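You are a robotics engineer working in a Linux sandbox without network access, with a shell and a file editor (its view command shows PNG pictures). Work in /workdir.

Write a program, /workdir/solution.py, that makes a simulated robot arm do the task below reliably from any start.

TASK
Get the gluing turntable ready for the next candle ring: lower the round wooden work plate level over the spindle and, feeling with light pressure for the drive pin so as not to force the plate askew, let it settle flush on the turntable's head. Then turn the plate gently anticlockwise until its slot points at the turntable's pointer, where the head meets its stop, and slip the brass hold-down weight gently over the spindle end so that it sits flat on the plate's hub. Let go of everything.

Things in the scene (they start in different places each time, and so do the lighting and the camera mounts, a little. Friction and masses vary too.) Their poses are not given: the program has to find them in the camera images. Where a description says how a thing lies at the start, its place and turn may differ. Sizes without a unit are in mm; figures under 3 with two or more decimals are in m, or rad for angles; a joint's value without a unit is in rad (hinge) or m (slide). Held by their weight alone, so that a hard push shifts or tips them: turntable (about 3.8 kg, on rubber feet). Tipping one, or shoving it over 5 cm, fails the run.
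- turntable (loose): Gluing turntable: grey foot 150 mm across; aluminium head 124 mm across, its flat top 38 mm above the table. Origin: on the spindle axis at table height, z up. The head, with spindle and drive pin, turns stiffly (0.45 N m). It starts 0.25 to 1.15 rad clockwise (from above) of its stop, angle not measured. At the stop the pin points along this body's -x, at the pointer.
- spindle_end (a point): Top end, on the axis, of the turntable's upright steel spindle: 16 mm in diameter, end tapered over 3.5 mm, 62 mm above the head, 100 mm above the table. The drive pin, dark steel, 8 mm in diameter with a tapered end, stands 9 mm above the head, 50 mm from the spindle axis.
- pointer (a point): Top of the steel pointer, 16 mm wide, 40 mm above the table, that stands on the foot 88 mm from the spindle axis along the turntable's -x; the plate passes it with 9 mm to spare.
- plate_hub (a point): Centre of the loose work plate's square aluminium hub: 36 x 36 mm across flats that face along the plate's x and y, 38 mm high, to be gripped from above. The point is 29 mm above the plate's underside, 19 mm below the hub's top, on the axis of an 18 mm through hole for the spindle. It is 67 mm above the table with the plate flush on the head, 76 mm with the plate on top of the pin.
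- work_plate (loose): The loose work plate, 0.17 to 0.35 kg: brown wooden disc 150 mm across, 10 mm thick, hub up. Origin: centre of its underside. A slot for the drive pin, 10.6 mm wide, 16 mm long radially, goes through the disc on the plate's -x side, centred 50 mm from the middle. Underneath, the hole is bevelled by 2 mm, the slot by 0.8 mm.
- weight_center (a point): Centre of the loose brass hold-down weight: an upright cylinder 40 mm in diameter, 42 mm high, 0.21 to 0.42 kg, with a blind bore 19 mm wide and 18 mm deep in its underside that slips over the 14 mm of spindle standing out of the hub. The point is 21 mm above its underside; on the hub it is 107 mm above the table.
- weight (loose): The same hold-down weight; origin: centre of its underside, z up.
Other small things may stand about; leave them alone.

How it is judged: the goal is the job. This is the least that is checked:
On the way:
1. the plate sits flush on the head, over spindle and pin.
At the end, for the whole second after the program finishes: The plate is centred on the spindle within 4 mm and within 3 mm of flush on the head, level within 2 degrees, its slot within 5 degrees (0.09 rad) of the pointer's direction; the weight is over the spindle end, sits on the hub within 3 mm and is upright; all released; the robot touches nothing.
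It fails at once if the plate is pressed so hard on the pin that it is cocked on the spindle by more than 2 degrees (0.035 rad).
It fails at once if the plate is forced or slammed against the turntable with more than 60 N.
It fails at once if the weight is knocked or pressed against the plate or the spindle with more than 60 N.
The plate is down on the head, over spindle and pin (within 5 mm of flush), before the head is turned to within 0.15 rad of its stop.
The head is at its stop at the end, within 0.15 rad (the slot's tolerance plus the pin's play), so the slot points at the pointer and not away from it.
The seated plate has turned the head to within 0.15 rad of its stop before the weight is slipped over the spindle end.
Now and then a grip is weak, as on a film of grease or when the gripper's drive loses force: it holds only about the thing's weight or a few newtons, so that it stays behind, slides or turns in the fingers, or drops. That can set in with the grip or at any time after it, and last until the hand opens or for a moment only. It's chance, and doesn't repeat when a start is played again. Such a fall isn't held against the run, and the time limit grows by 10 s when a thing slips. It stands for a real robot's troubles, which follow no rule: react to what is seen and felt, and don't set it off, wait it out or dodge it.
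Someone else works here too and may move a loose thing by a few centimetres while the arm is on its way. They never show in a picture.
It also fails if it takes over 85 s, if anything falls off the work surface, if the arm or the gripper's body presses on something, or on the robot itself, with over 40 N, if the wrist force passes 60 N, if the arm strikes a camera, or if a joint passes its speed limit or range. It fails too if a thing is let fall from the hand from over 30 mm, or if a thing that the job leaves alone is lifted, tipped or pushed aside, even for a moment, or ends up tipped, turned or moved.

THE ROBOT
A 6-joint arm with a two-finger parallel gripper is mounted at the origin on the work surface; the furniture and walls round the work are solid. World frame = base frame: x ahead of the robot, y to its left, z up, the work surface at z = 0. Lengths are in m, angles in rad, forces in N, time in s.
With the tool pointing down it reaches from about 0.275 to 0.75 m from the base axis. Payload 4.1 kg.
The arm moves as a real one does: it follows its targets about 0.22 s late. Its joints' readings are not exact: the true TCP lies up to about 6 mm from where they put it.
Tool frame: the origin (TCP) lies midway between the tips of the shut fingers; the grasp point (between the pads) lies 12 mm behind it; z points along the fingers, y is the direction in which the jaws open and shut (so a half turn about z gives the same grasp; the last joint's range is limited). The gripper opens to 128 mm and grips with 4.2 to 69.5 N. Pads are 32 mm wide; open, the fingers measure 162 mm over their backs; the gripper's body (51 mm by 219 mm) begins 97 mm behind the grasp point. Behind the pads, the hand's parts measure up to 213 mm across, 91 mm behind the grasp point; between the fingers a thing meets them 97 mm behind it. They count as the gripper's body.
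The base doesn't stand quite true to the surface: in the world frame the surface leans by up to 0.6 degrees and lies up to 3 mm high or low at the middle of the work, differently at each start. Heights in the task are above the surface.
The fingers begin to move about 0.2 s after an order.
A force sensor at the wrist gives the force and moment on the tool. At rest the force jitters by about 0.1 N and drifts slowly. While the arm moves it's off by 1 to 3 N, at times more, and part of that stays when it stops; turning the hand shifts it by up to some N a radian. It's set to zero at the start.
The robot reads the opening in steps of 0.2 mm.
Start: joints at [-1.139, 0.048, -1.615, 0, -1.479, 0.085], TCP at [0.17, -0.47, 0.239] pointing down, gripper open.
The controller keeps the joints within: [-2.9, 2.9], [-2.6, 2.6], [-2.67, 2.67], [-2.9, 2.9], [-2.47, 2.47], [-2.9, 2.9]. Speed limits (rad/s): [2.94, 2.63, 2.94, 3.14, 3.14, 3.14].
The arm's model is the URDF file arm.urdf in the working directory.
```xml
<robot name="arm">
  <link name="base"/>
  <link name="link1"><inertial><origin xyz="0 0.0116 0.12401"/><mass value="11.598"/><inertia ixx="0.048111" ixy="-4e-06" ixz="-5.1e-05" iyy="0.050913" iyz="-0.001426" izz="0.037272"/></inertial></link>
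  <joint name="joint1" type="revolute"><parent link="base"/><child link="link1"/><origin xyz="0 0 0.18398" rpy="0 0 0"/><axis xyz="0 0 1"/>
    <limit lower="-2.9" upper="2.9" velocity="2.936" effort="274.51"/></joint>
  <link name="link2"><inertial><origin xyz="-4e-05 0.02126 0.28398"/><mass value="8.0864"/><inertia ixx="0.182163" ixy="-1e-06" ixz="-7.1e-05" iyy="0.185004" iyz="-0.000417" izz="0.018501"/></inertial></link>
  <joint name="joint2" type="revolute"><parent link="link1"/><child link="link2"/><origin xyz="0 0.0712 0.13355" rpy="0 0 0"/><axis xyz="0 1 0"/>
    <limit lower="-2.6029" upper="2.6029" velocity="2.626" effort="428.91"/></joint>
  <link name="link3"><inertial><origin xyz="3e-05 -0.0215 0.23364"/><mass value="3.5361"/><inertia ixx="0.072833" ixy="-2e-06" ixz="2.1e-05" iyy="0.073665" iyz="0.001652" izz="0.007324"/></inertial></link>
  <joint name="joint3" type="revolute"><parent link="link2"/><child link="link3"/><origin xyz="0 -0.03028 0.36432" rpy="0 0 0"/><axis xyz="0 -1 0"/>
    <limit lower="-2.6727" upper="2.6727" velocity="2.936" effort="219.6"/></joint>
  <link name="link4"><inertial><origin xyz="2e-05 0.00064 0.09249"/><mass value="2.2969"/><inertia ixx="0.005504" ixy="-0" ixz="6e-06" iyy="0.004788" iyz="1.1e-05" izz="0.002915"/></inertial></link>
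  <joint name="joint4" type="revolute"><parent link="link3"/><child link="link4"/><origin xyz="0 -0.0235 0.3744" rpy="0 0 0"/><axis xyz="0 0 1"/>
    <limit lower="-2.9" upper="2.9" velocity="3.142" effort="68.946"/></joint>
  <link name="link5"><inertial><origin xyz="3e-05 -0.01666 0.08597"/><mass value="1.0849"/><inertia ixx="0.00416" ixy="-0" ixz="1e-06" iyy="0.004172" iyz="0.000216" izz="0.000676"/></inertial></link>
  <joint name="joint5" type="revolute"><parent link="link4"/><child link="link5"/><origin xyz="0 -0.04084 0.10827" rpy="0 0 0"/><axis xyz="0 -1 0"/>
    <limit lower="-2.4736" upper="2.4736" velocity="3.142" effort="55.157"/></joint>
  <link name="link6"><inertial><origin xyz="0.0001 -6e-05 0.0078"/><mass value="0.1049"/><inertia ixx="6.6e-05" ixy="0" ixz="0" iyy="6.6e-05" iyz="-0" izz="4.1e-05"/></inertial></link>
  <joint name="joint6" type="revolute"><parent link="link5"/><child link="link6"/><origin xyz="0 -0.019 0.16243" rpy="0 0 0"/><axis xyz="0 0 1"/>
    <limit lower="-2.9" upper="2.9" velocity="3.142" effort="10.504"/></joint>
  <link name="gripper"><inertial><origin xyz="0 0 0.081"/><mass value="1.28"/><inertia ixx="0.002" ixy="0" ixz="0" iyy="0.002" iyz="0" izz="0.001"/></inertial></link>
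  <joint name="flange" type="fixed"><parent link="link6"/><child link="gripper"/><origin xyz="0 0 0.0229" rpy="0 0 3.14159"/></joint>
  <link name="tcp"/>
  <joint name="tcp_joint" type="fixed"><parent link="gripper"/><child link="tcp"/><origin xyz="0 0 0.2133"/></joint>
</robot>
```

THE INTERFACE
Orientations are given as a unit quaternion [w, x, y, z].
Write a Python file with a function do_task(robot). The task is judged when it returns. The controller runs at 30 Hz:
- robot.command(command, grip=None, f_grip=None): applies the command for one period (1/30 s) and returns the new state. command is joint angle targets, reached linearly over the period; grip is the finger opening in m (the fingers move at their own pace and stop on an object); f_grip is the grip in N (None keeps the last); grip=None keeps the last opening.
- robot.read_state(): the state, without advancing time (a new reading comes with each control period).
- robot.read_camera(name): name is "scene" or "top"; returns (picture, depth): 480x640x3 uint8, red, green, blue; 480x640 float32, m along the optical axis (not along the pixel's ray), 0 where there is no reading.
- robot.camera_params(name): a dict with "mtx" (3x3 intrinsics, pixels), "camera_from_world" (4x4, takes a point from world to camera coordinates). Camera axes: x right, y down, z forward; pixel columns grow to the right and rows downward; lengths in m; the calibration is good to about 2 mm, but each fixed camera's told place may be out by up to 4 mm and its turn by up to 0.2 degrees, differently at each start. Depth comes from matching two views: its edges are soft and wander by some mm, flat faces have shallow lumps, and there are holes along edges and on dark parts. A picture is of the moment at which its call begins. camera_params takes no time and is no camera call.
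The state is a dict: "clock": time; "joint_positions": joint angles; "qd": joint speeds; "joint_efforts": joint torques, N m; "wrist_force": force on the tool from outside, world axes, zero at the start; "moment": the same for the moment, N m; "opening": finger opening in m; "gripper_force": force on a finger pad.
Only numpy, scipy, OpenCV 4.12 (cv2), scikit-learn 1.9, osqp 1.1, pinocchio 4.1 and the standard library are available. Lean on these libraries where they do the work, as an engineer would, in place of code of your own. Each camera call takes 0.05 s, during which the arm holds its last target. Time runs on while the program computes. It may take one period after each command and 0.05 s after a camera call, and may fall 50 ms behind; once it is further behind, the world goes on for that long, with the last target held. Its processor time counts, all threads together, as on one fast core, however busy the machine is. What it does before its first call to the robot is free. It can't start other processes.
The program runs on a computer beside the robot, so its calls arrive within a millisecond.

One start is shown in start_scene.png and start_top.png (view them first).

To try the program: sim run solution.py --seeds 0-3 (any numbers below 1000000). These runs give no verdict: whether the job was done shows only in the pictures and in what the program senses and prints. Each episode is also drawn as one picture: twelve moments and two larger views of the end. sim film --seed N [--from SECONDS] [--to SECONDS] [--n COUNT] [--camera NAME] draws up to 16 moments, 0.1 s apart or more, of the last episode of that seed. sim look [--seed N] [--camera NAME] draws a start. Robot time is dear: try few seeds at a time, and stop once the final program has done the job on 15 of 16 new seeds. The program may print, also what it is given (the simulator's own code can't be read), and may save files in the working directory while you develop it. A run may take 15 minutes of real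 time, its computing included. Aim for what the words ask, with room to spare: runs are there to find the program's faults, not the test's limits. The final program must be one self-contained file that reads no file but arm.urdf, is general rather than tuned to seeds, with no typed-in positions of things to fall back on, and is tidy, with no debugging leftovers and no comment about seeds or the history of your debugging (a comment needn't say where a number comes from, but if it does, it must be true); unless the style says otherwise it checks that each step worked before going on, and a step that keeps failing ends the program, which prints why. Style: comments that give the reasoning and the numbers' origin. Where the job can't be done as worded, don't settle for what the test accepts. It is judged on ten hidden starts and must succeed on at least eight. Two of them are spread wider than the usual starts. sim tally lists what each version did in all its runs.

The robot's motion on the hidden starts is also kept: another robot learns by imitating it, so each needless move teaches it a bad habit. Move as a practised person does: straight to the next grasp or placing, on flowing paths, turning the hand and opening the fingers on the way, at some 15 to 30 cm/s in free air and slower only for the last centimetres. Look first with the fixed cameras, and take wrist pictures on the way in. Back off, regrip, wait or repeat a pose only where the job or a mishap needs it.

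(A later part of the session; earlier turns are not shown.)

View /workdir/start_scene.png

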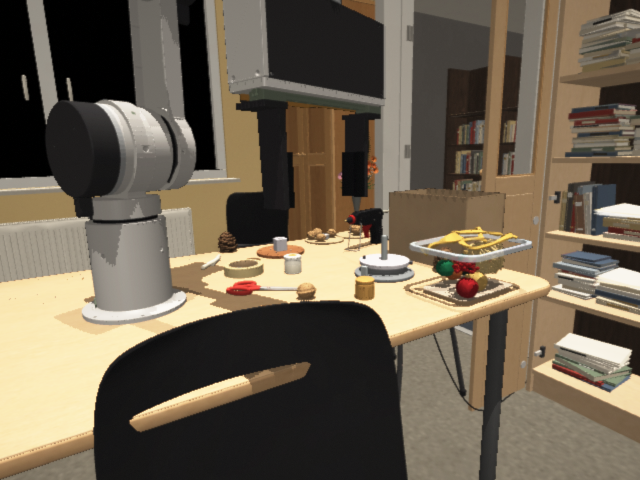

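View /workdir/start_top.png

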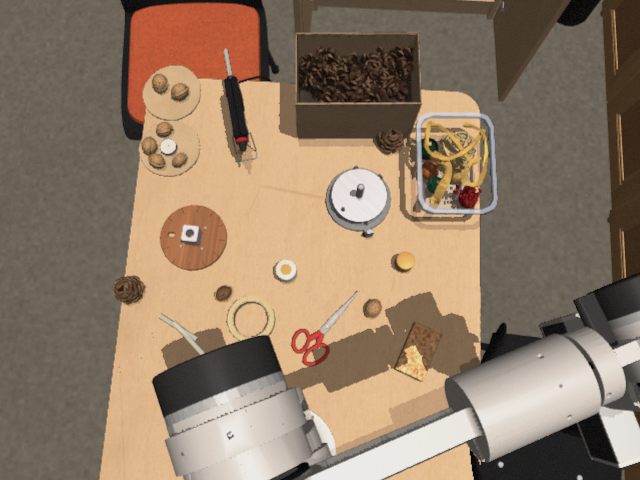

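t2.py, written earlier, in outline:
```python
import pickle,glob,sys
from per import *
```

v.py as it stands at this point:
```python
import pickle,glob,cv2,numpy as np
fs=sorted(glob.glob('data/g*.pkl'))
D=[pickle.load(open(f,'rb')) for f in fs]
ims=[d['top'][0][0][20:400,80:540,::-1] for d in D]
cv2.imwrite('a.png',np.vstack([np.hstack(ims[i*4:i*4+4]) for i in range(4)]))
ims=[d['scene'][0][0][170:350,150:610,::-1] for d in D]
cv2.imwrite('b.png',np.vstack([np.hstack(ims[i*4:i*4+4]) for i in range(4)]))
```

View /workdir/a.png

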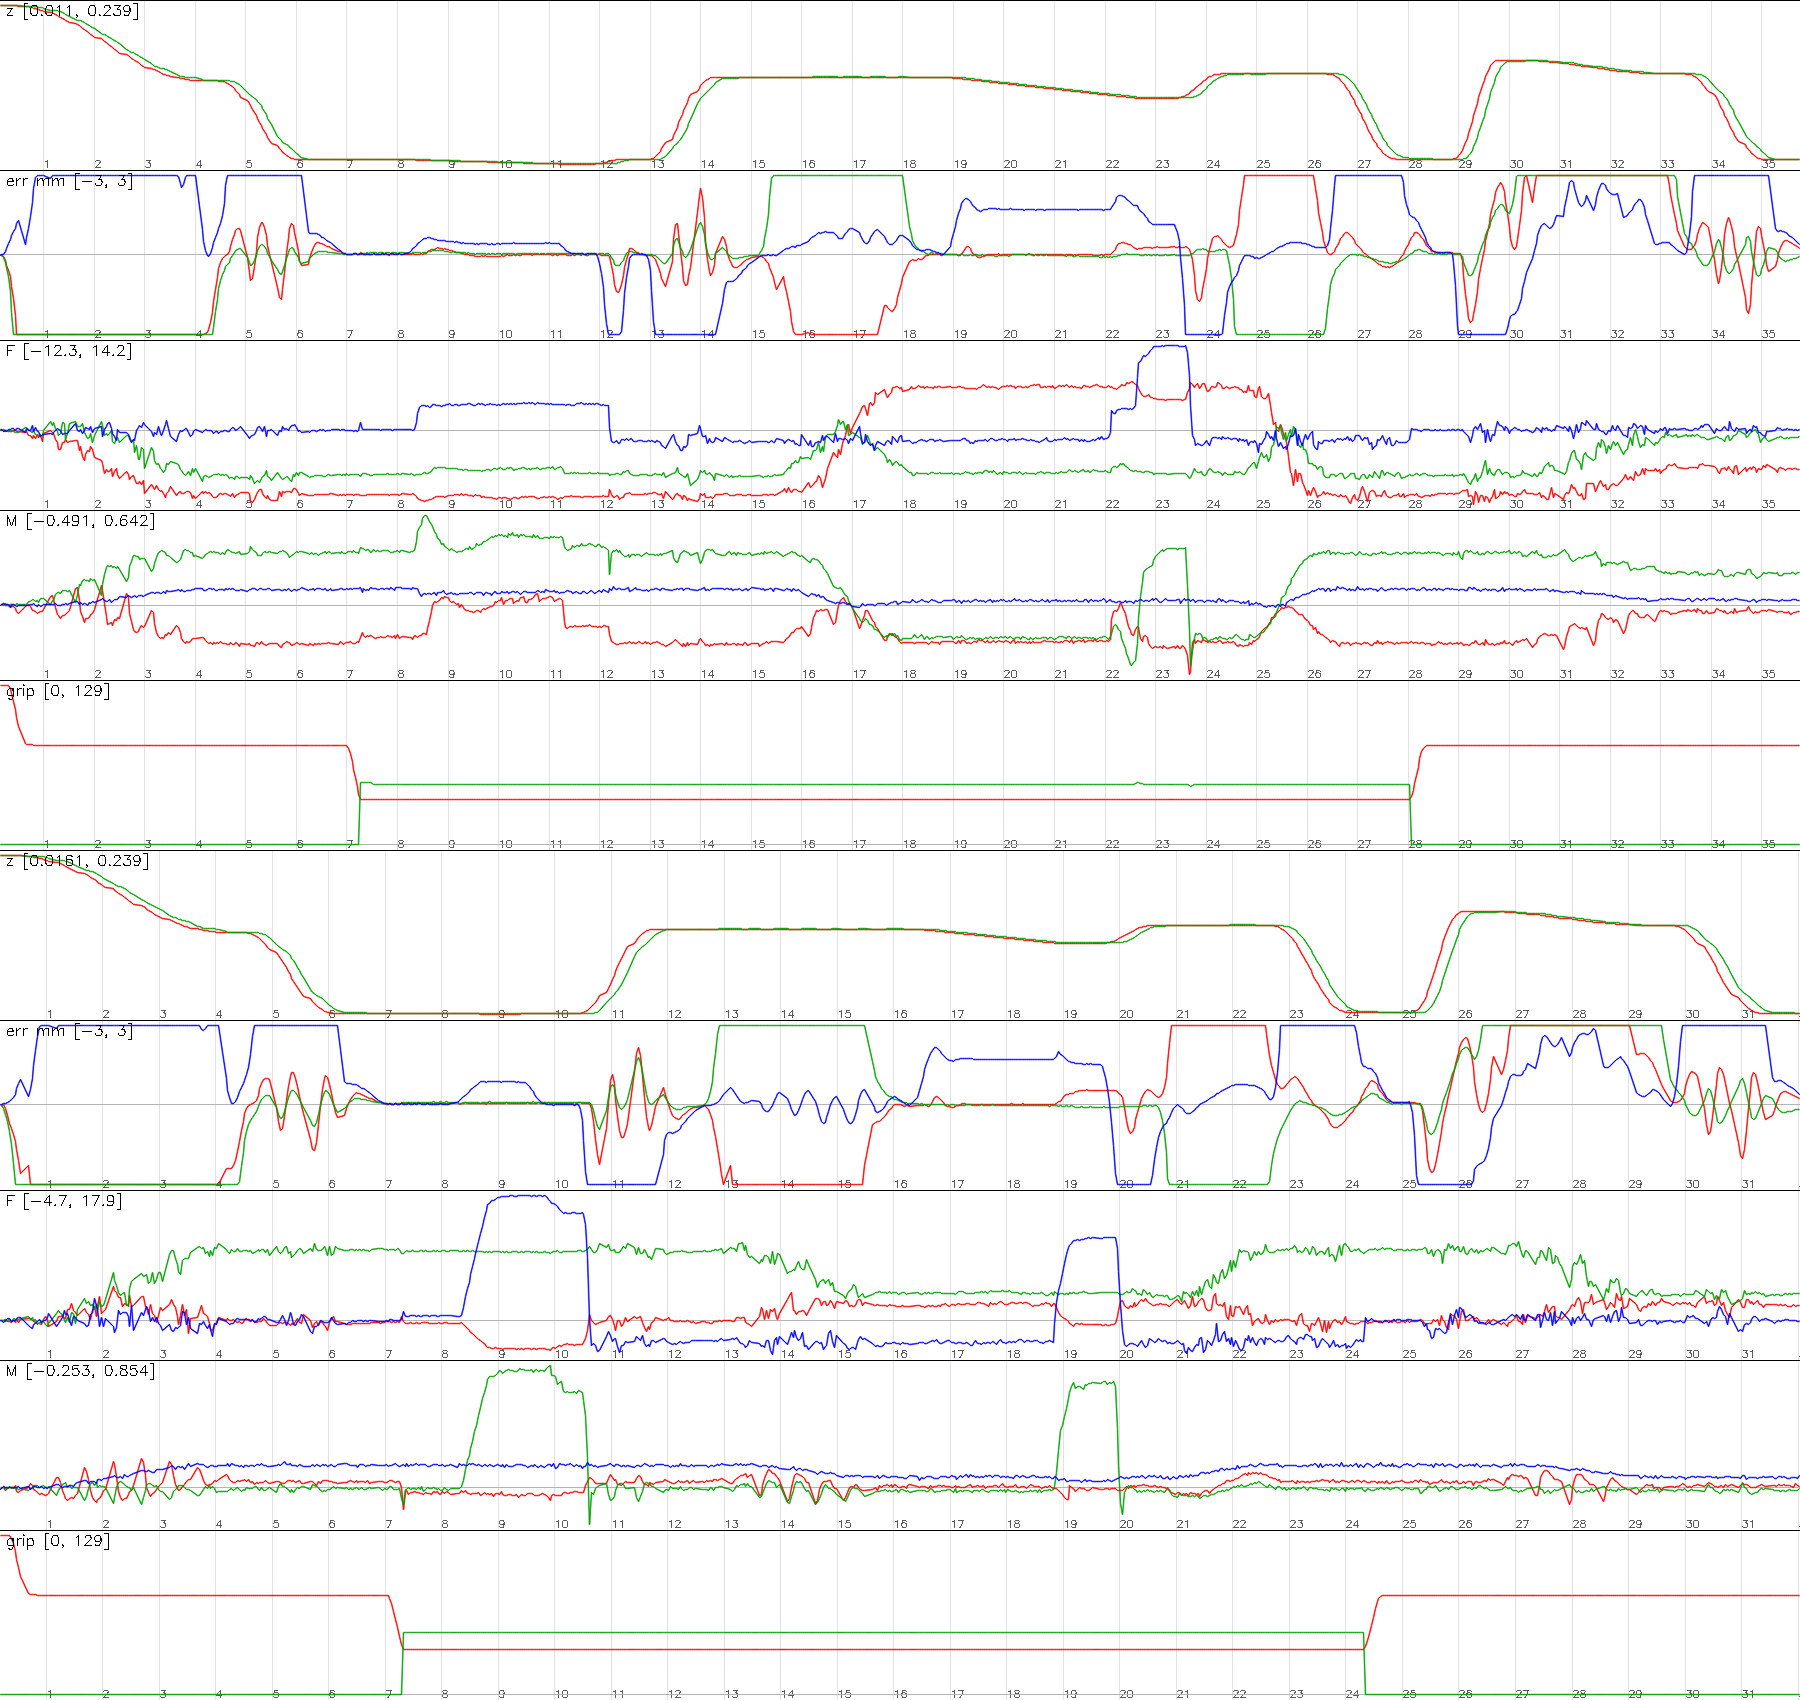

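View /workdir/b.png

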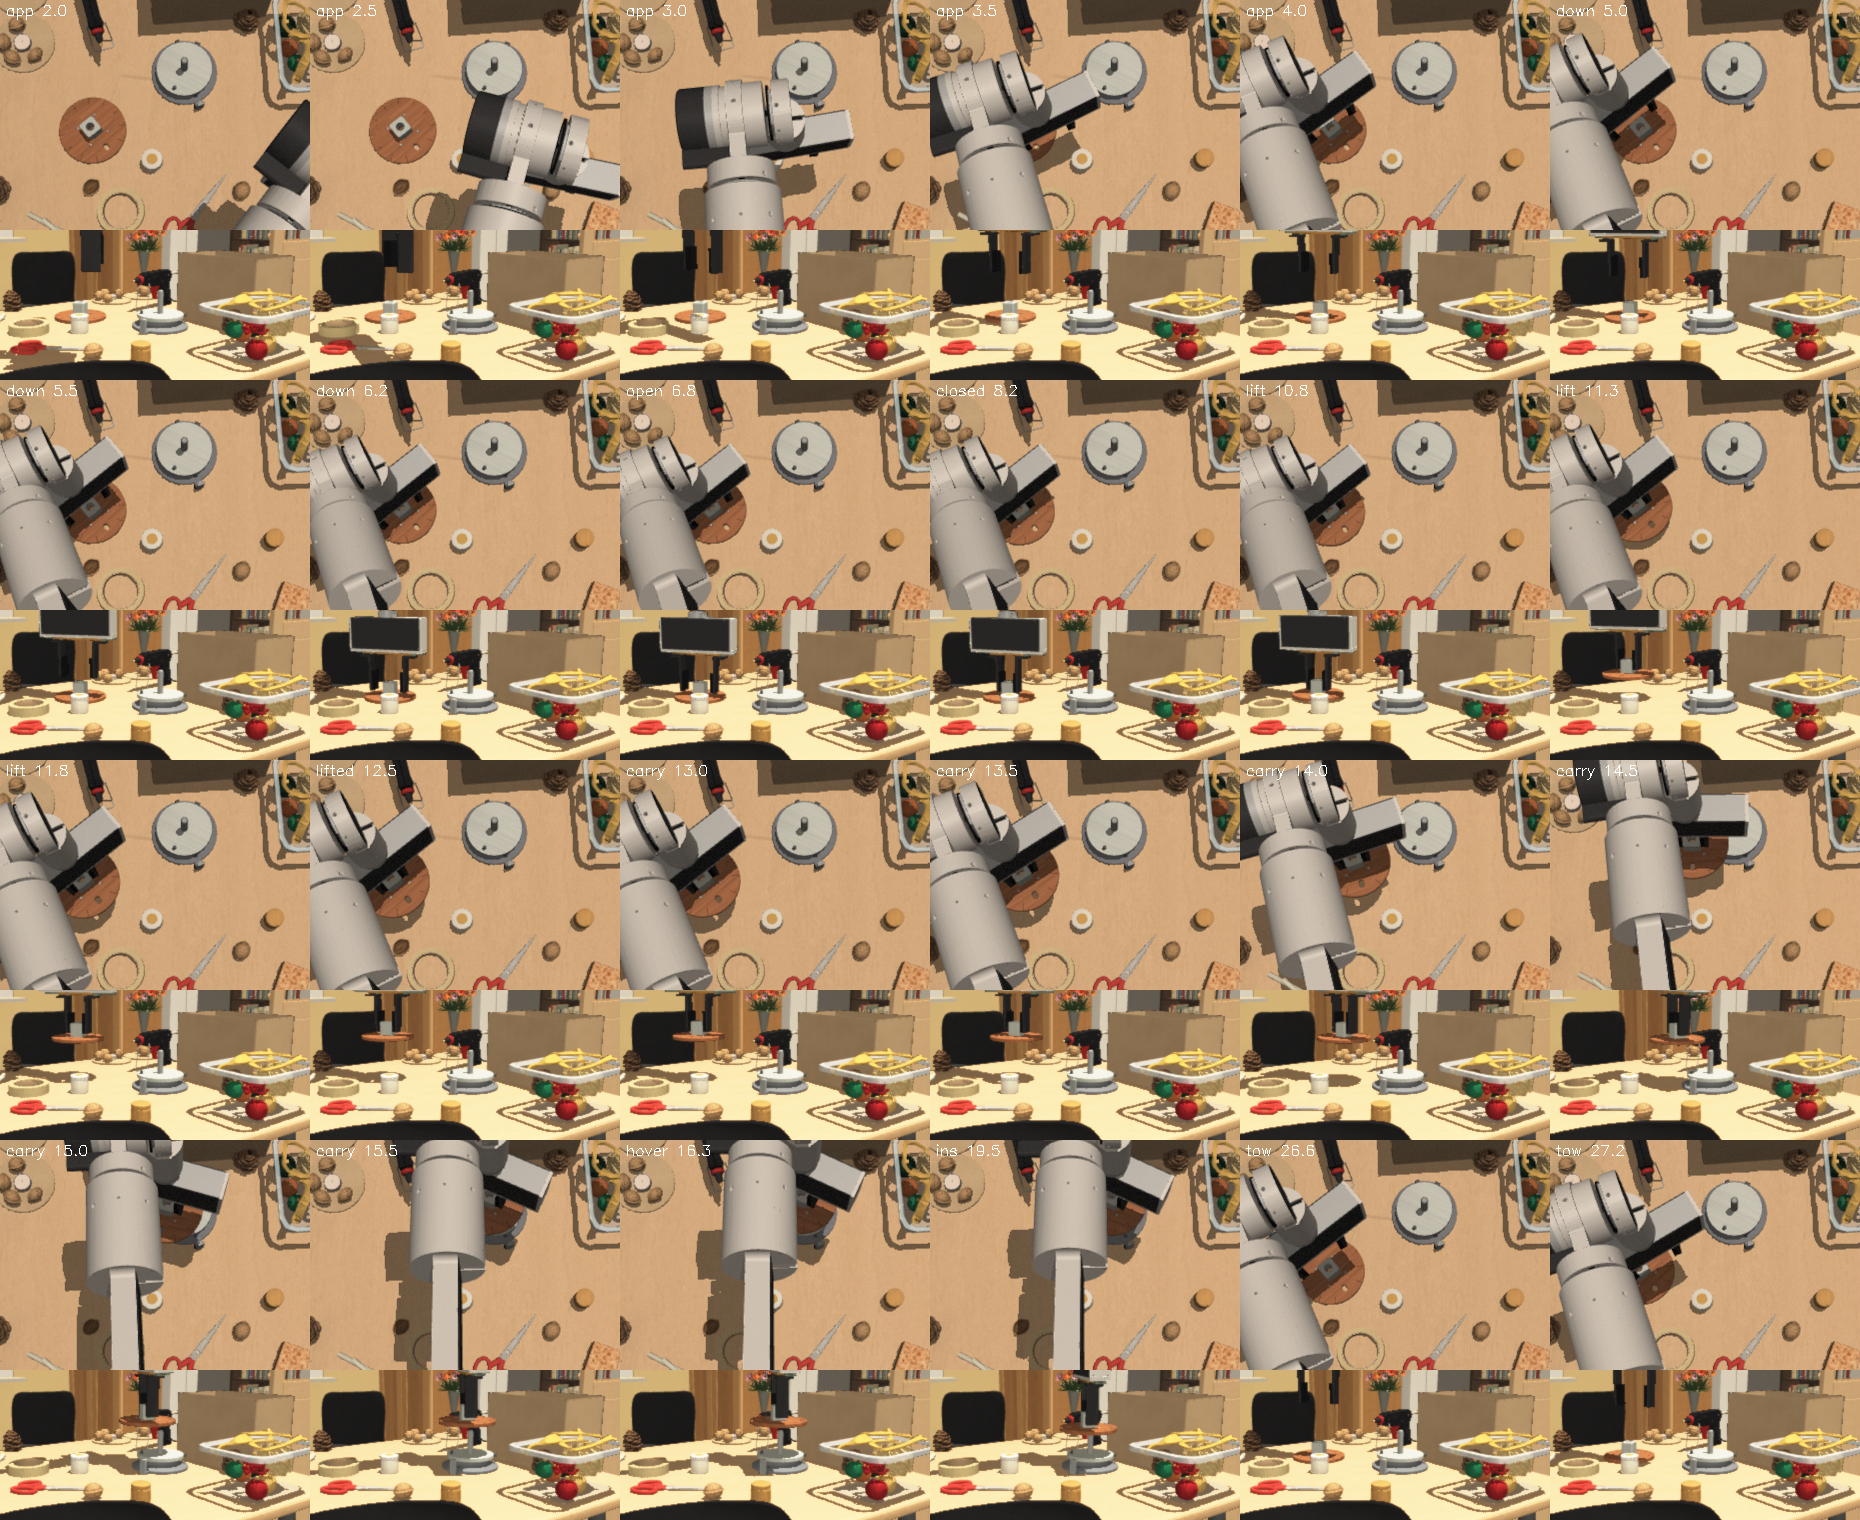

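```bash
cd /workdir; cat > t3.py <<'E'
from t2 import *
T=[]
for nm in ('data/e5774','data/e5857'):
    L,P,c,o=pickle.load(open(nm+'.pkl','rb'))
    fr=[pickle.load(open(f,'rb')) for f in sorted(glob.glob(nm+'_*.fr'))]
    bg=fr[0][2]['scene'][0].astype(float)
    for tag,s,cc in fr:
        if tag in('lifted','hover','watw'):
            im,d=cc['scene'];sl=np.s_[180:290,250:420] if tag!='watw' else np.s_[210:320,280:450]
            df=np.clip(np.abs(im-bg)*4,0,255).astype(np.uint8)
            dd=cv2.applyColorMap(np.clip((d-.8)/.6*255,0,255).astype(np.uint8),cv2.COLORMAP_TURBO);dd[d==0]=0
            T.append(np.hstack([cv2.resize(x[sl],None,fx=3.5,fy=3.5,interpolation=cv2.INTER_CUBIC) for x in(im[...,::-1],df[...,::-1],dd)]))
    k=[l for l in L if l[0] in('app','down','carry','ret','tow','dw','w3')]
    y=np.array([l[2][3] for l in k]);W=np.array([np.r_[l[3]['wrist_force'],l[3]['moment']] for l in k]);q6=np.array([l[3]['joint_positions'][5] for l in k])
    yy=np.unwrap(y);print(yy.min(),yy.max())
    for name,A in dict(trig=np.c_[np.cos(y),np.sin(y),y*0+1],lin=np.c_[yy,y*0+1],q6=np.c_[q6,y*0+1],both=np.c_[np.cos(y),np.sin(y),q6,y*0+1]).items():
        x=np.linalg.lstsq(A,W,rcond=None)[0];print(name,np.array2string((W-A@x).std(0),precision=3));print(x) if name=='trig' else 0
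cv2.imwrite('a.png',np.vstack(T[:5]))
E
python t3.py
```

View /workdir/a.png

```text
-2.416228315429678 0.3904601475771039
trig [0.627 0.741 0.946 0.037 0.021 0.007]
[[-7.79  4.69  1.08  0.17  0.27 -0.  ]
 [-4.61 -7.72 -0.52 -0.26  0.15  0.09]
 [-1.82 -8.91 -1.48 -0.33  0.06  0.08]]
lin [0.938 2.873 1.006 0.103 0.033 0.023]
q6 [2.682 3.064 0.92  0.107 0.089 0.036]
both [0.626 0.741 0.877 0.037 0.021 0.007]
-1.224685674824166 0.6714226218447038
trig [0.641 0.691 1.635 0.04  0.024 0.007]
[[ 6.01  1.26 -2.3  -0.   -0.05  0.06]
 [-1.77  6.04 -0.3   0.05  0.01  0.08]
 [-3.75  5.36  0.81  0.02  0.03  0.06]]
lin [1.089 0.702 1.663 0.04  0.025 0.01 ]
q6 [0.985 2.313 1.582 0.042 0.023 0.035]
both [0.64  0.688 1.223 0.04  0.023 0.007]
```

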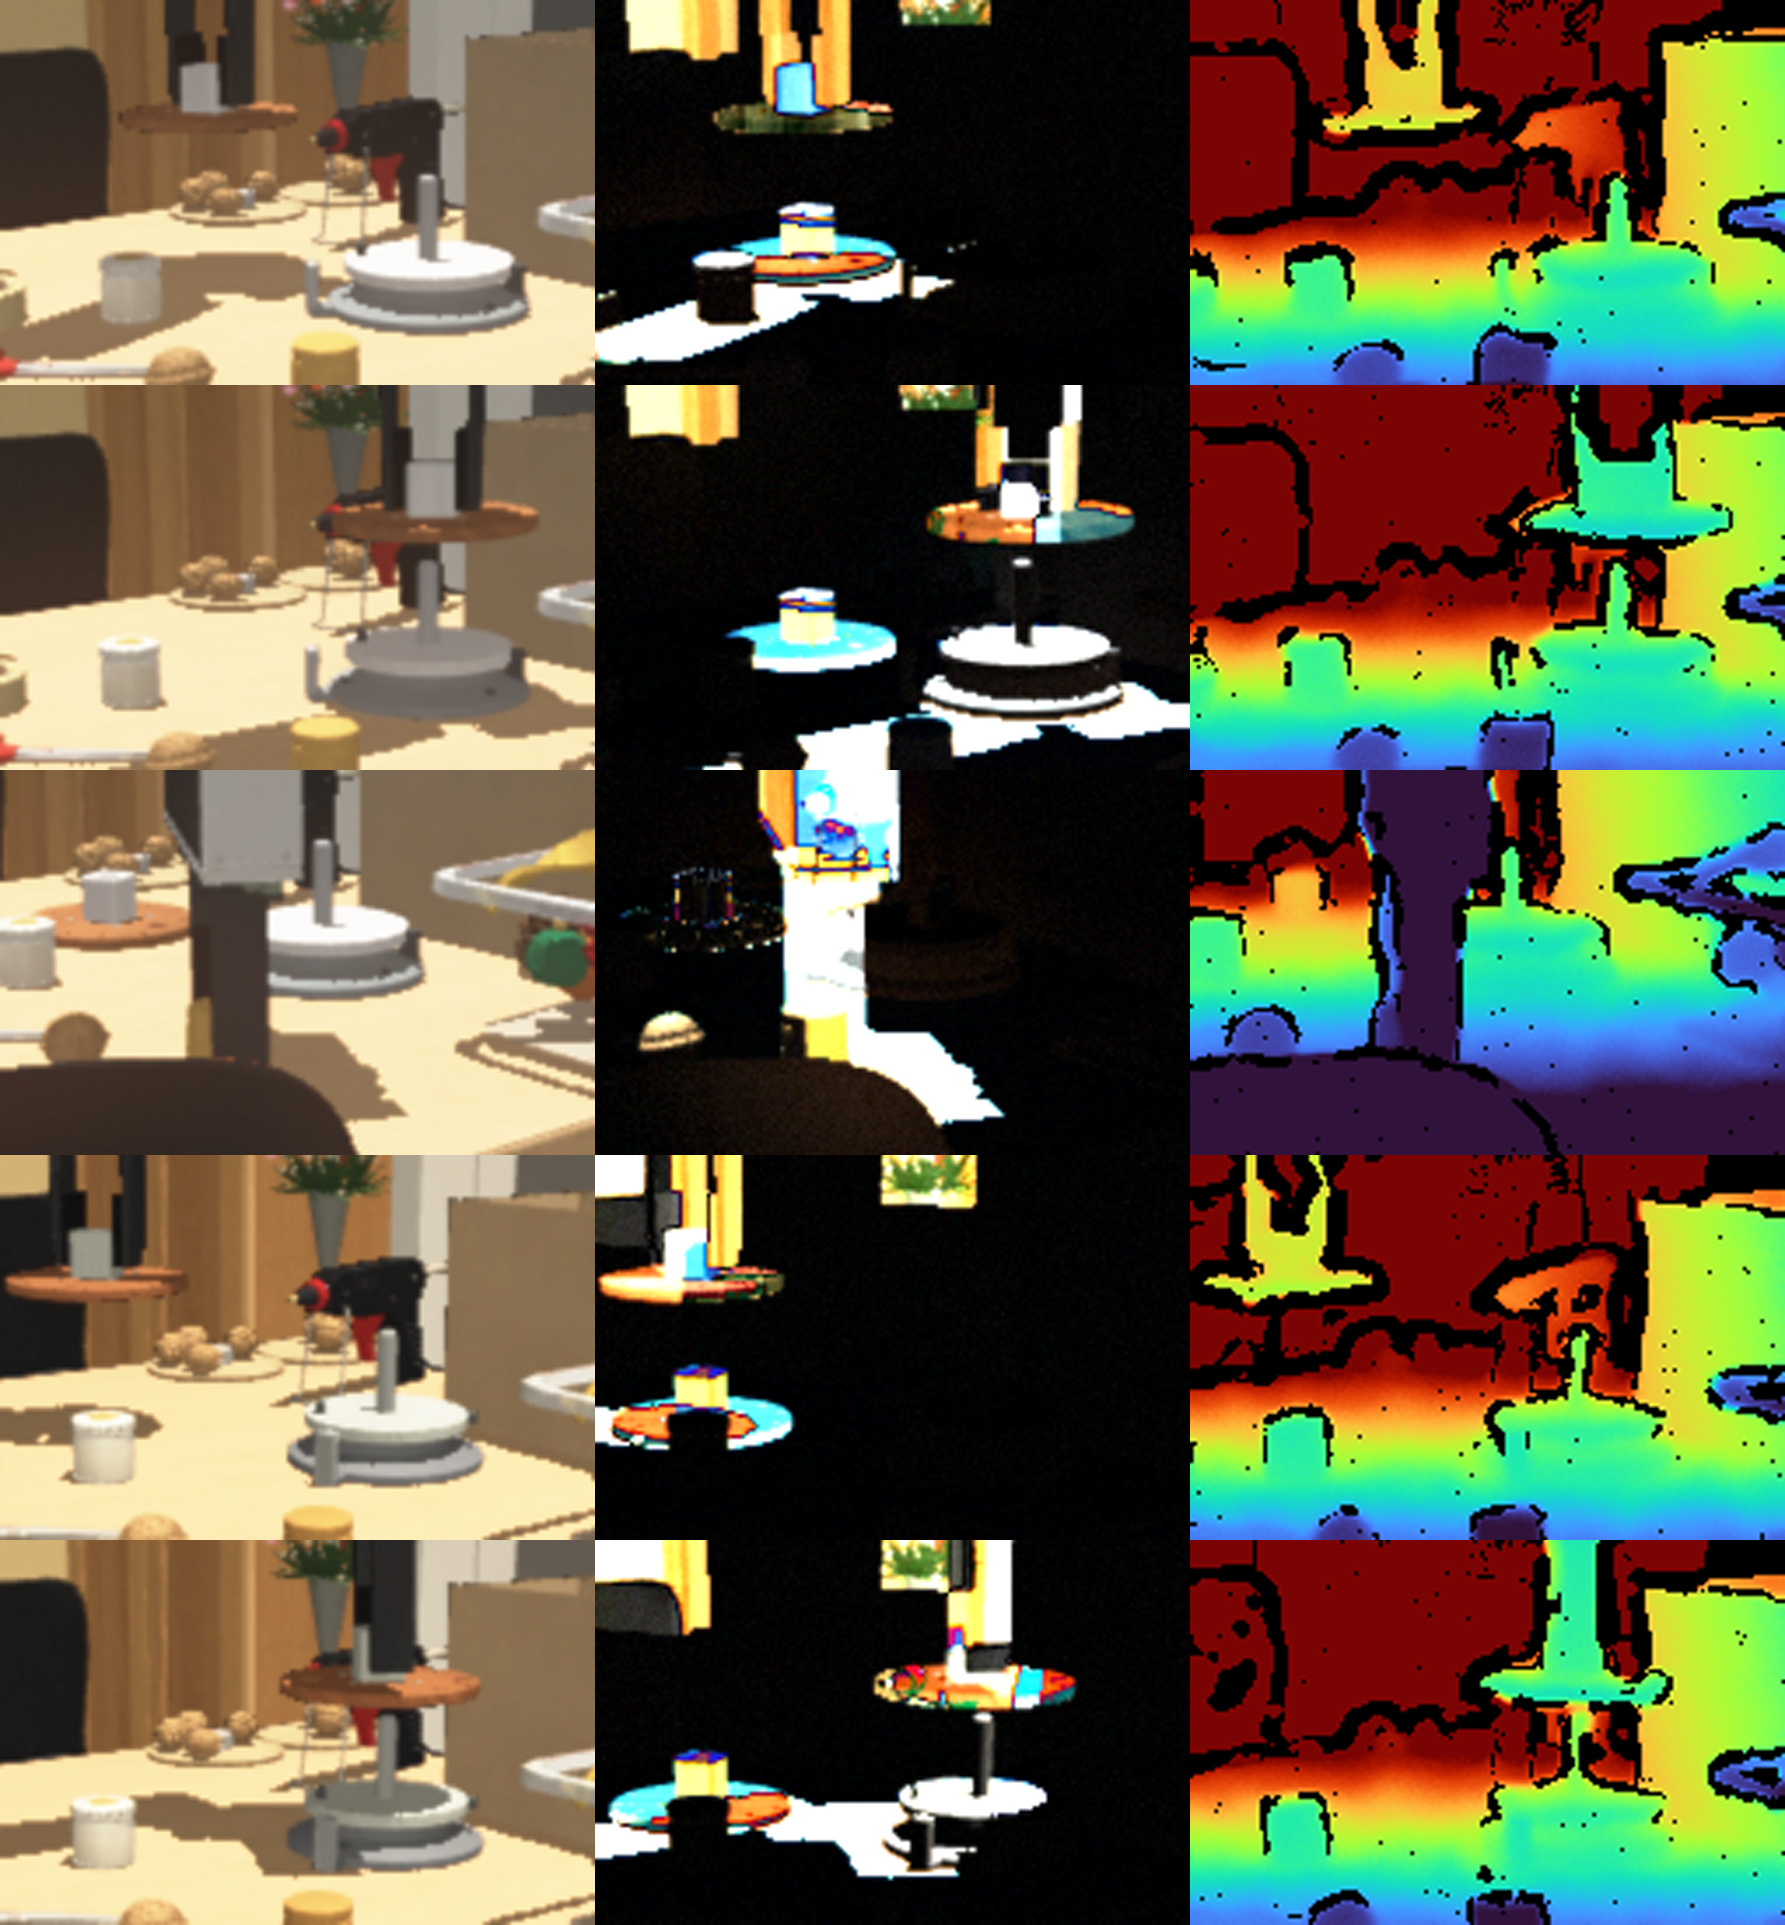

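```bash
cd /workdir; cat > solution.py <<'E'
"""Seat the work plate on the gluing turntable, turn it to its stop, put the weight on.

Things are found in the top camera: roughly from depth, exactly from colour edges.
Arm and cameras may disagree by a centimetre, more than the spindle's taper catches,
so a carried thing is measured in the hand on its way, and a Kalman filter turns that
into the hand's goal. The last millimetres are felt with the wrist sensor.

Positions are (x, y, h) in m, h being the height above the table. A hand pose is
(x, y, h, yaw, lean_x, lean_y); yaw is the direction along the pads, across the jaws.
"""
import copy
from collections import deque
from dataclasses import dataclass, field

import cv2
import numpy as np
import pinocchio as pin

cv2.setNumThreads(1)  # processor time counts over all threads

# Sizes from the task description.
HEAD_R, HEAD_H = 0.062, 0.038
SPINDLE_R, SPINDLE_H = 0.008, 0.100
PIN_RADIUS, PIN_H = 0.050, 0.047  # distance from the axis; top above the table
POINTER_RADIUS = 0.088
HUB_HALF, HUB_H = 0.018, 0.048
PIN_PLAY = (0.0106 - 0.008) / 2 / PIN_RADIUS  # rad by which the slot leads the pin
HEAD_TORQUE = 0.45
DT, LAG, CAMERA_TIME = 1 / 30, 0.22, 0.05
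BODY_HALF = np.array([0.0255, 0.1095])  # gripper's body along the pads and the jaws
BODY_ABOVE_TCP = 0.012 + 0.091
PAD_HALF, FINGER_THICK = 0.016, 0.017

SPEED, TURN_RATE = 0.28, 1.5  # in free air: m/s, rad/s
OPENING = 0.075  # leaves over 17 mm each side, well over the hand-eye error
CARRY_GRIP = 30.0  # N; moderate, so that a jammed thing tends to slide in the pads
TURN_GRIP = 60.0  # N; on 32 mm pads it takes 1.9 N m to prise the jaws open
TOUCH = 2.0  # N; under what even a weak grip passes on, over the noise at slow speed
TRIES = 4


@dataclass(frozen=True)
class Kind:
    """An upright round thing that the hand carries."""
    name: str
    radius: float
    thick: float  # height of its round part
    top: float
    width: float  # between the pads
    tips: float  # height of the finger tips above its underside when gripped
    seat: float  # height of its underside when in place
    max_tilt: float  # in the fingers, rad, with which it still goes over the spindle


# The tips stay 12 mm over the disc, and leave the weight's lower half to be seen.
PLATE = Kind("plate", 0.075, 0.010, HUB_H, 0.036, 0.022, HEAD_H, 0.03)
WEIGHT = Kind("weight", 0.020, 0.042, 0.042, 0.040, 0.019, HEAD_H + HUB_H, 0.12)


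@dataclass
class Thing:
    pos: np.ndarray  # centre of its underside
    yaw: float = 0.0  # the plate's slot, or the turntable's pointer
    pin: float = 0.0  # direction of the turntable's pin
    lean: np.ndarray = field(default_factory=lambda: np.zeros(2))
    sigma: float = 0.0007  # how well pos is known


class Failure(Exception):
    """The job cannot go on."""


class Mishap(Exception):
    """A step went wrong in a way that another try may mend."""


class Lost(Mishap):
    """The thing is no longer between the fingers."""


def unit(angle):
    return np.stack([np.cos(angle), np.sin(angle)], -1)


def left_of(v):
    return v[..., ::-1] * [-1, 1]


def wrap(angle, period=2 * np.pi):
    return (angle + period / 2) % period - period / 2


def azimuth(p):
    return np.arctan2(p[1], p[0])


def deadband(v, width):
    size = np.linalg.norm(v)
    return v * max(0.0, 1 - width / max(size, 1e-9))


# ---------------------------------------------------------------- seeing

def redness(rgb):
    """Colour ratios hardly change in shadow. This one marks the plate's wood."""
    return np.log(rgb[..., 0] / rgb[..., 1])


def warmth(rgb):
    """High on brass, middling on the table, low on grey metal."""
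    return np.log(rgb[..., 0] / rgb[..., 2])


def blue(rgb):
    """Aluminium is far brighter in blue than anything round it."""
    return rgb[..., 2]


class Plane:
    """The plane z = a x + b y + c, as a frame for (x, y, h)."""

    def __init__(self, coef):
        self.coef = np.asarray(coef, float)
        self.normal = np.r_[-self.coef[:2], 1.0]
        self.normal /= np.linalg.norm(self.normal)

    @classmethod
    def fit(cls, points):
        rows = np.c_[points[:, :2], np.ones(len(points))]
        keep = np.ones(len(points), bool)
        for tol in (0.012, 0.008, 0.006, 0.006, 0.006):  # depth noise is about 3 mm
            coef = np.linalg.lstsq(rows[keep], points[keep, 2], rcond=None)[0]
            keep = np.abs(rows @ coef - points[:, 2]) < tol
        return cls(coef)

    def to_world(self, xy, h):
        z = xy @ self.coef[:2] + self.coef[2]
        return np.concatenate([xy, z[..., None]], -1) + np.asarray(h)[..., None] * self.normal

    def from_world(self, p):
        h = (p[..., 2:] - p[..., :2] @ self.coef[:2, None] - self.coef[2]) * self.normal[2]
        return np.concatenate([p[..., :2] - h * self.normal[:2], h], -1)


class View:
    """One picture with its depth, addressed by positions over a plane."""

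    def __init__(self, picture, params, plane, shift=0.0):
        self.rgb, self.depth = picture
        self.mtx, self.plane = params["mtx"], plane
        self.rot = params["camera_from_world"][:3, :3]
        self.eye = -self.rot.T @ params["camera_from_world"][:3, 3] + shift

    def over(self, plane):
        other = copy.copy(self)
        other.plane = plane
        return other

    def project(self, xy, h):
        p = (self.plane.to_world(xy, h) - self.eye) @ (self.mtx @ self.rot).T
        return p[..., :2] / p[..., 2:], p[..., 2]

    def colour(self, xy, h):
        # The small offset keeps colour ratios calm on black.
        return sample(self.rgb, self.project(xy, h)[0]) + 4.0

    def visible(self, xy, h):
        """False where something stands well in front of the point."""
        uv, distance = self.project(xy, h)
        depth = sample(self.depth, uv, cv2.INTER_NEAREST)
        hidden = (depth > 0) & (depth < distance - 0.035)
        # The black fingers give holes instead of depth, but so do all edges.
        return ~(hidden | ((depth == 0) & (sample(self.rgb, uv).max(-1) < 40)))

    def cloud(self, step=1, near=None, reach=0.0):
        """Points (x, y, h) and their colours: all, or those round a place."""
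        lo, hi = np.zeros(2, int), np.array(self.depth.shape[::-1])
        if near is not None:
            ring = near[:2] + reach * unit(np.arange(12) * np.pi / 6)
            uv = np.vstack([self.project(ring, h)[0] for h in (0.0, 0.11)])
            lo, hi = np.clip([uv.min(0), uv.max(0) + 1], lo, hi).astype(int)
        v, u = np.nonzero(self.depth[lo[1]:hi[1]:step, lo[0]:hi[0]:step])
        u, v = u * step + lo[0], v * step + lo[1]
        rays = np.c_[u, v, np.ones(len(u))] @ (np.linalg.inv(self.mtx).T @ self.rot)
        points = self.plane.from_world(self.eye + rays * self.depth[v, u, None])
        rgb = self.rgb[v, u] + 4.0
        if near is None:
            return points, rgb
        keep = np.linalg.norm(points[:, :2] - near[:2], axis=1) < reach
        return points[keep], rgb[keep]

    def across(self, pos):
        """The level direction across the line of sight, which this view resolves best."""
        return left_of(unit(azimuth(pos[:2] - self.eye[:2])))


def sample(image, uv, method=cv2.INTER_LINEAR):
    grid = uv.reshape(-1, uv.shape[-2], 2).astype(np.float32)
    return cv2.remap(image, grid, None, method).reshape(uv.shape[:-1] + image.shape[2:])


def ring_kernel(inner, outer, cell):
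    n = int(outer / cell) + 1
    r = np.hypot(*np.mgrid[-n:n + 1, -n:n + 1]) * cell
    kernel = ((r >= inner) & (r <= outer)).astype(np.float32)
    return kernel / kernel.sum()


class Survey:
    """The top view's points on a grid, to score where things of a known shape stand."""
    CELL = 0.004
    CORNER, SHAPE = np.array([0.0, -0.8]), (200, 400)  # the arm's reach ahead of it

    def __init__(self, view):
        points, rgb = view.cloud()
        cells = np.round((points[:, :2] - self.CORNER) / self.CELL).astype(int)
        keep = ((cells >= 0) & (cells < self.SHAPE)).all(1) & (np.abs(points[:, 2] - 0.1) < 0.12)
        self.points, rgb = points[keep], rgb[keep]
        self.h = self.points[:, 2]
        self.index = np.ravel_multi_index(cells[keep].T, self.SHAPE)
        self.count = np.maximum(np.bincount(self.index, minlength=np.prod(self.SHAPE)), 1)
        # Colours are taken relative to the table's, which cancels the light's tint.
        table = np.abs(self.h) < 0.004
        self.table_red, self.table_warm = np.median(redness(rgb[table])), np.median(warmth(rgb[table]))
        self.red, self.warm = redness(rgb) - self.table_red, warmth(rgb) - self.table_warm

    def between(self, low, high):
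        return (self.h > low) & (self.h < high)

    def share(self, test, inner, outer):
        """For each cell, the share of a ring round it whose points pass the test."""
        grid = np.bincount(self.index, test, minlength=len(self.count)) / self.count
        grid = grid.reshape(self.SHAPE).astype(np.float32)
        return cv2.filter2D(grid, -1, ring_kernel(inner, outer, self.CELL))

    def peaks(self, score, floor, count=1):
        """The places of the best scores over a floor, 4 cm apart or more."""
        places = []
        while len(places) < count and score.max() > floor:
            i, j = np.unravel_index(score.argmax(), self.SHAPE)
            places.append(self.CORNER + self.CELL * np.array([i, j]))
            cv2.circle(score, (int(j), int(i)), 10, 0, -1)
        return places

    def distance(self, xy):
        return np.linalg.norm(self.points[:, :2] - xy, axis=1)


def steepest_fall(profiles, steps):
    """Where along each profile it falls most steeply, and how steeply."""
    smooth = cv2.blur(cv2.blur(profiles.astype(np.float32), (3, 1)), (5, 1))
    fall = smooth[:, :-2] - smooth[:, 2:]
    i = np.clip(fall.argmax(1), 1, fall.shape[1] - 2)
    a, b, c = (fall[np.arange(len(i)), i + k] for k in (-1, 0, 1))
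    vertex = np.clip(0.5 * (a - c) / np.minimum(a - 2 * b + c, -1e-9), -1, 1)
    return steps[i + 1] + vertex * (steps[1] - steps[0]), b


def find_edges(view, xy, normals, h, feature, reach):
    steps = np.arange(-reach, reach + 1e-6, 0.0005)
    lines = xy[:, None] + steps[:, None] * normals[:, None]
    return steepest_fall(feature(view.colour(lines, np.asarray(h)[..., None])), steps)


def robust_fit(rows, offsets, strength, tol=0.001, ridge=1e-6):
    """Least squares that discounts faint edges and outliers; also tells the inliers."""
    trust = np.clip(strength / max(np.percentile(strength, 60), 1e-9), 0, 1)
    w = trust
    for scale in tol * np.array([4, 2, 1, 0.7, 0.7]):
        weighted = rows.T * w**2
        x = np.linalg.solve(weighted @ rows + ridge * np.eye(rows.shape[1]), weighted @ offsets)
        miss = offsets - rows @ x
        w = trust / (1 + (miss / scale)**2)
    return x, (np.abs(miss) < tol) & (trust > 0.3)


RIM = unit(np.linspace(0, 2 * np.pi, 72, endpoint=False))


def fit_circle(view, xy, radius, top, bottom, feature):
    """Centre of an upright cylinder in the top view, and the share of its outline that fits.

    On the camera's side the outline is the bottom edge, elsewhere the top edge.
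    """
    h = np.where(RIM @ (view.eye[:2] - xy) > 0, bottom, top)
    for reach in (0.008, 0.004):
        edges = find_edges(view, xy + radius * RIM, RIM, h, feature, reach)
        x, good = robust_fit(np.c_[RIM, np.ones(len(RIM))], *edges)
        xy = xy + x[:2]
    return xy, good.mean() * (abs(x[2]) < 0.003)


def fit_hub(view, xy, h):
    """Centre and turn of the hub's bright square top, and the share of it that fits."""
    # A circle between the flats and the corners is bright four times round.
    angles = np.linspace(0, 2 * np.pi, 96, endpoint=False)
    bright = blue(view.colour(xy + 1.14 * HUB_HALF * unit(angles), h))
    yaw = np.angle(-bright @ np.exp(4j * angles)) / 4
    along = np.tile(np.linspace(-0.013, 0.013, 9), 4)
    for reach in (0.005, 0.004, 0.003):
        normals = unit(yaw + np.repeat(np.arange(4), 9) * np.pi / 2)
        sides = xy + HUB_HALF * normals + along[:, None] * left_of(normals)
        x, good = robust_fit(np.c_[normals, -along, np.ones(len(along))],
                             *find_edges(view, sides, normals, h, blue, reach))
        xy, yaw = xy + x[:2], yaw + x[2]
    return xy, yaw, good.mean()


def patches(view, xy, angles, radius, h, deep, wide):
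    """Colours of small patches on a circle, one row for each angle."""
    out, along = np.mgrid[-deep:deep:5j, -wide:wide:5j].reshape(2, -1, 1)
    radial = unit(angles)[:, None]
    return view.colour(xy + (radius + out) * radial + along * left_of(radial), h)


def find_turntable(view, survey):
    grey_top = survey.between(HEAD_H - 0.011, HEAD_H + 0.012) & (survey.warm < -0.2)
    for xy in survey.peaks(survey.share(grey_top, 0.015, HEAD_R - 0.006), 0.55):
        xy, fit = fit_circle(view, xy, HEAD_R, HEAD_H, HEAD_H, blue)
        if fit < 0.5:
            break
        # The pointer is the grey thing that stands up on its circle.
        angles = np.arange(0, 2 * np.pi, 0.005)
        raised = (np.abs(survey.distance(xy) - POINTER_RADIUS) < 0.009) & survey.between(0.018, 0.05)
        bearings = azimuth((survey.points[raised & (survey.warm < -0.1), :2] - xy).T)
        rough = angles[(np.abs(wrap(angles[:, None] - bearings)) < 0.1).sum(1).argmax()]
        angles = rough + np.arange(-0.25, 0.25, 0.005)
        tint = warmth(patches(view, xy, angles, POINTER_RADIUS, 0.034, 0.002, 0.007)).mean(1)
        grey = np.maximum((tint.min() + np.median(tint)) / 2 - tint, 1e-9)
        pointer = np.average(angles, weights=grey)
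        # The pin is the spot darker than the head on both sides of it; a shadow is wider.
        angles = pointer - np.arange(-0.3, 1.7, 0.004)
        light = patches(view, xy, angles, PIN_RADIUS, PIN_H - 0.004, 0.002, 0.002).mean((1, 2))
        closed = cv2.morphologyEx(light[None], cv2.MORPH_CLOSE, np.ones((1, 75)))[0]
        darkness = np.log(closed / light) - 0.3 * np.log(light)
        return Thing(np.r_[xy, 0.0], pointer, angles[darkness.argmax()])
    return None


def find_plate(view, survey, spindle):
    """The plate: on the table, on the spindle, or leaning where it fell."""
    wood = survey.red > 0.08
    score = survey.share(wood, 0.032, 0.07) * survey.share(survey.warm < -0.2, 0, 0.025)
    for xy in survey.peaks(score * (1 - survey.share(wood, 0.082, 0.095)), 0.15, 2):
        r = survey.distance(xy)
        disc = survey.points[wood & (r > 0.032) & (r < 0.068)]
        face = Plane.fit(disc)
        h = face.to_world(xy, 0.0)[2] - PLATE.thick
        # Depth lumps tilt a fit this small by a few degrees, so known rests come first.
        level = np.linalg.norm(face.coef[:2]) < 0.08
        if level and h < 0.006:
            rest = Plane([0, 0, 0])
        elif level and np.linalg.norm(xy - spindle[:2]) < 0.012:
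            rest = Plane([0, 0, np.clip(h, HEAD_H, PIN_H)])
        else:
            rest = Plane(face.coef - [0, 0, PLATE.thick / face.normal[2]])
        tilted = view.over(Plane(view.plane.coef + rest.coef))
        xy = xy - PLATE.thick * rest.normal[:2]
        xy, rim_fit = fit_circle(tilted, xy, PLATE.radius, PLATE.thick, 0.0, redness)
        xy, yaw, hub_fit = fit_hub(tilted, xy, HUB_H)
        if min(rim_fit, hub_fit) > 0.35:
            # The slot lies off one of the four flats and shows what is under the plate.
            ways = yaw + np.arange(4) * np.pi / 2
            red = redness(patches(tilted, xy, ways, PIN_RADIUS, PLATE.thick, 0.005, 0.003)).mean(1)
            return Thing(rest.to_world(xy, 0.0), wrap(ways[red.argmin()]), lean=rest.normal[:2],
                         sigma=0.0007 if level else 0.003)
    return None


def find_weight(view, survey, rests=(0.0,)):
    """The upright weight, standing at one of the given heights."""
    best, best_fit = None, 0.5
    for rest in rests:
        top = rest + WEIGHT.top
        brass = survey.between(top - 0.01, top + 0.01) & (survey.warm > 0.05)
        score = survey.share(brass, 0, 0.018) * survey.share(survey.h < top - 0.02, 0.028, 0.036)
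        for rough in survey.peaks(score, 0.3, 3):
            xy, fit = fit_circle(view, rough, WEIGHT.radius, top, rest, warmth)
            # Walnuts are duller, and a jar's yellow lid is white at the rim.
            lid = view.colour(xy + np.array([0.005, 0.01, 0.015])[:, None, None] * RIM, top)
            yellow = np.log(lid[..., 1] / lid[..., 2]) - (survey.table_warm - survey.table_red)
            fit *= np.mean(yellow > 0.12)
            if fit > best_fit:
                best, best_fit = Thing(np.r_[xy, rest]), fit
    return best


def track_plate(view, pos, wood, reach):
    """The plate's centre from whatever of its rim the arm leaves in the top view.

    Returns it with the normals of the rim points seen, or None if those are too few.
    """
    cell, top = 0.0025, pos[2] + PLATE.thick
    n, m = int((reach + 0.09) / cell) + 1, int(reach / cell)
    grid = pos[:2] + cell * np.mgrid[-n:n + 1, -n:n + 1].transpose(1, 2, 0)
    vote = np.clip((redness(view.colour(grid, top)) - wood + 0.09) / 0.04, -1, 1)
    vote *= view.visible(grid, top)
    inside, outside = ring_kernel(0.05, 0.074, cell), ring_kernel(0.078, 0.088, cell)
    score = cv2.filter2D(vote, -1, inside) - cv2.filter2D(np.maximum(vote, 0), -1, outside)
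    middle = np.s_[n - m:n + m + 1, n - m:n + m + 1]
    xy = grid[middle].reshape(-1, 2)[score[middle].argmax()]
    h = np.where(RIM @ (view.eye[:2] - xy) > 0, pos[2], top)
    radius = PLATE.radius - 0.0007  # a ratio's edge lies this far to the darker side
    for span in (0.006, 0.004):
        probes = xy + (radius + np.array([-0.007, 0.0, 0.005]))[:, None, None] * RIM
        seen = view.visible(probes, h).all(0) & (redness(view.colour(probes[0], h)) > wood - 0.09)
        if seen.sum() < 7:
            return None
        edges = find_edges(view, xy + radius * RIM[seen], RIM[seen], h[seen], redness, span)
        x, good = robust_fit(RIM[seen], *edges, ridge=0.02)
        xy = xy + x
    return (xy, RIM[seen][good]) if good.sum() >= 7 else None


def brass_face(view, pos):
    """The middle of the weight's near side in the scene view, or None if that is hidden."""
    points, rgb = view.cloud(near=pos, reach=0.09)
    keep = (np.abs(points[:, 2] - pos[2] - 0.031) < 0.011) & (np.log(rgb[:, 1] / rgb[:, 2]) > 0.55)
    xy = points[keep, :2]
    if len(xy) < 40:
        return None
    crowd = (np.linalg.norm(xy[:, None] - xy[::2], axis=2) < WEIGHT.radius).sum(1)
    centre = xy[np.argmax(crowd * (1 - 4 * np.linalg.norm(xy - pos[:2], axis=1)))]
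    for _ in range(3):
        face = xy[np.linalg.norm(xy - centre, axis=1) < 1.5 * WEIGHT.radius]
        centre = face.mean(0)
    return centre if len(face) >= 40 else None


def scene_shift(view, spindle):
    """The shift of the scene camera that makes it agree with the top one at the spindle."""
    points, _ = view.cloud(near=spindle, reach=0.2)
    rise = np.median(points[np.abs(points[:, 2]) < 0.012, 2])
    across, steps = view.across(spindle), np.arange(-0.028, 0.028, 0.00025)
    heights = np.linspace(HEAD_H + 0.012, SPINDLE_H - 0.008, 22) + rise
    lines = np.broadcast_to(spindle[:2] + steps[:, None] * across, (len(heights), len(steps), 2))
    rgb = cv2.blur(view.colour(lines, heights[:, None]), (7, 1))
    # Whatever lies behind it, the spindle is a pair of upright edges 16 mm apart.
    edge = np.sqrt(np.linalg.norm(np.gradient(rgb, axis=1), axis=2)).mean(0)
    pair = np.interp(steps - SPINDLE_R, steps, edge) * np.interp(steps + SPINDLE_R, steps, edge)
    grey = np.abs(warmth(rgb)).mean(0)
    grey = cv2.blur(grey[None], (41, 1))[0]
    side = steps[np.argmax(pair * np.exp(-3 * grey) * (np.abs(steps) < 0.018))]
    return -np.r_[side * across, rise]


def turntable_moved(view, before, spindle):
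    """Whether the turntable's near side has left its place between two scene views."""
    facing = azimuth(view.eye[:2] - spindle[:2]) + np.linspace(-1.2, 1.2, 40)
    side = np.broadcast_to(spindle[:2] + HEAD_R * unit(facing), (5, 40, 2))
    uv, distance = view.project(side, np.linspace(0.014, 0.032, 5)[:, None])
    now, then = (sample(v.depth, uv, cv2.INTER_NEAREST) for v in (view, before))
    valid = (np.abs(then - distance) < 0.04) & (now > distance - 0.08)
    return valid.sum() > 30 and np.mean(np.abs(now - then)[valid] > 0.008) > 0.4


def measure_held(view, background, kind, pos, jaws):
    """A carried thing against the scene view's empty background.

    Returns the centre of its underside and its tilt about the jaws' axis, the only
    way it can turn between the pads, or None if its outline is not found.
    """
    across, facing = view.across(pos), azimuth(view.eye[:2] - pos[:2])
    # The outline: the bottom rim's near half, the sides, and what the hand leaves of the top.
    near = np.linspace(-1.45, 1.45, 25)
    sides = np.linspace(0.002, min(kind.thick, 0.012) - 0.002, 4)
    far = np.outer([-1, 1], np.linspace(1.7, 2.3, 5)).ravel() if kind is PLATE else np.zeros(0)
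    angles = facing + np.r_[near, np.repeat([-np.pi / 2, np.pi / 2], 4), far]
    h = np.r_[np.zeros(len(near)), sides, sides, np.full(len(far), kind.thick)]
    rim = np.c_[kind.radius * unit(angles), h]

    def pixels(x, points=rim):
        turn = pin.exp3(np.r_[jaws, 0.0] * x[2] / kind.radius)
        p = points @ turn.T + pos + np.r_[x[0] * across, x[1]]
        return view.project(p[:, :2], p[:, 2])[0]

    x = np.zeros(3)  # across, up, and the rim's rise through tilt
    uv = pixels(x)
    tangent = pixels(x, rim + 1e-4 * np.c_[left_of(unit(angles)), np.zeros(len(h))]) - uv
    tangent[len(near):len(near) + 8] = [0, 1]
    normals = left_of(tangent) / np.linalg.norm(tangent, axis=1, keepdims=True)
    centre = pixels(x, np.array([[0, 0, 0.005]]))
    normals *= np.sign(np.sum(normals * (uv - centre), axis=1, keepdims=True))
    rows = np.stack([np.sum((pixels(d) - uv) * normals, 1) / 1e-3 for d in 1e-3 * np.eye(3)], 1)
    pixel = 1 / np.abs(rows[:, 0]).max()

    # What has changed and is warm in colour is wood or brass, not the hand or the hub.
    lo = np.maximum(uv.min(0) - 25, 0).astype(int)
    box = np.s_[lo[1]:int(uv[:, 1].max()) + 30, lo[0]:int(uv[:, 0].max()) + 25]
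    now, empty = view.rgb[box] + np.float32(4), background.rgb[box] + np.float32(4)
    change = np.linalg.norm(now - empty, axis=2)
    shadow = (view.depth[box] > 0) & (np.abs(view.depth[box] - background.depth[box]) < 0.02)
    shadow &= np.ptp(np.log(now / empty), axis=2) < 0.15
    mask = ((change > 14) & (warmth(now) > 0.45) & ~shadow).astype(np.float32)

    # Search widely, for it may have slid down or swung in the fingers.
    tries = np.mgrid[-0.02:0.0201:0.002, -0.03:0.0151:0.002, -0.3:0.301:0.05].reshape(3, -1).T
    tries[:, 2] *= kind.radius
    moves = np.stack([pixels(d) - uv for d in 1e-3 * np.eye(3)], -1) / 1e-3
    outlines = (uv - lo + np.einsum("pak,tk->tpa", moves, tries)).astype(np.float32)
    soft = cv2.GaussianBlur(mask, (0, 0), 0.8)
    score = (sample(soft, outlines - 1.2 * normals) - sample(soft, outlines + 1.2 * normals)).mean(1)
    x = tries[np.argmax(score - 0.1 * np.abs(tries[:, 2]) / kind.radius)]

    # On each short line across the outline, sum up how much of it the thing covers.
    steps = np.linspace(-1.5, 2.0, 15)
    for _ in range(4):
        lines = (pixels(x) - lo)[:, None] + steps[:, None] * normals[:, None]
        seen, behind = sample(now, lines), sample(empty, lines)
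        contrast = seen[:, :1] - behind
        power = np.sum(contrast**2, axis=2) + 1.0
        cover = np.clip(np.sum((seen - behind) * contrast, axis=2) / power, 0, 1)
        offsets = steps[0] + np.trapezoid(cover, steps, axis=1)
        strength = np.minimum(np.sqrt(power.min(1)), 30) * (warmth(seen[:, 0]) > 0.35)
        dx, good = robust_fit(rows * pixel, offsets * pixel, strength, tol=0.6 * pixel, ridge=0.05)
        x = x + dx
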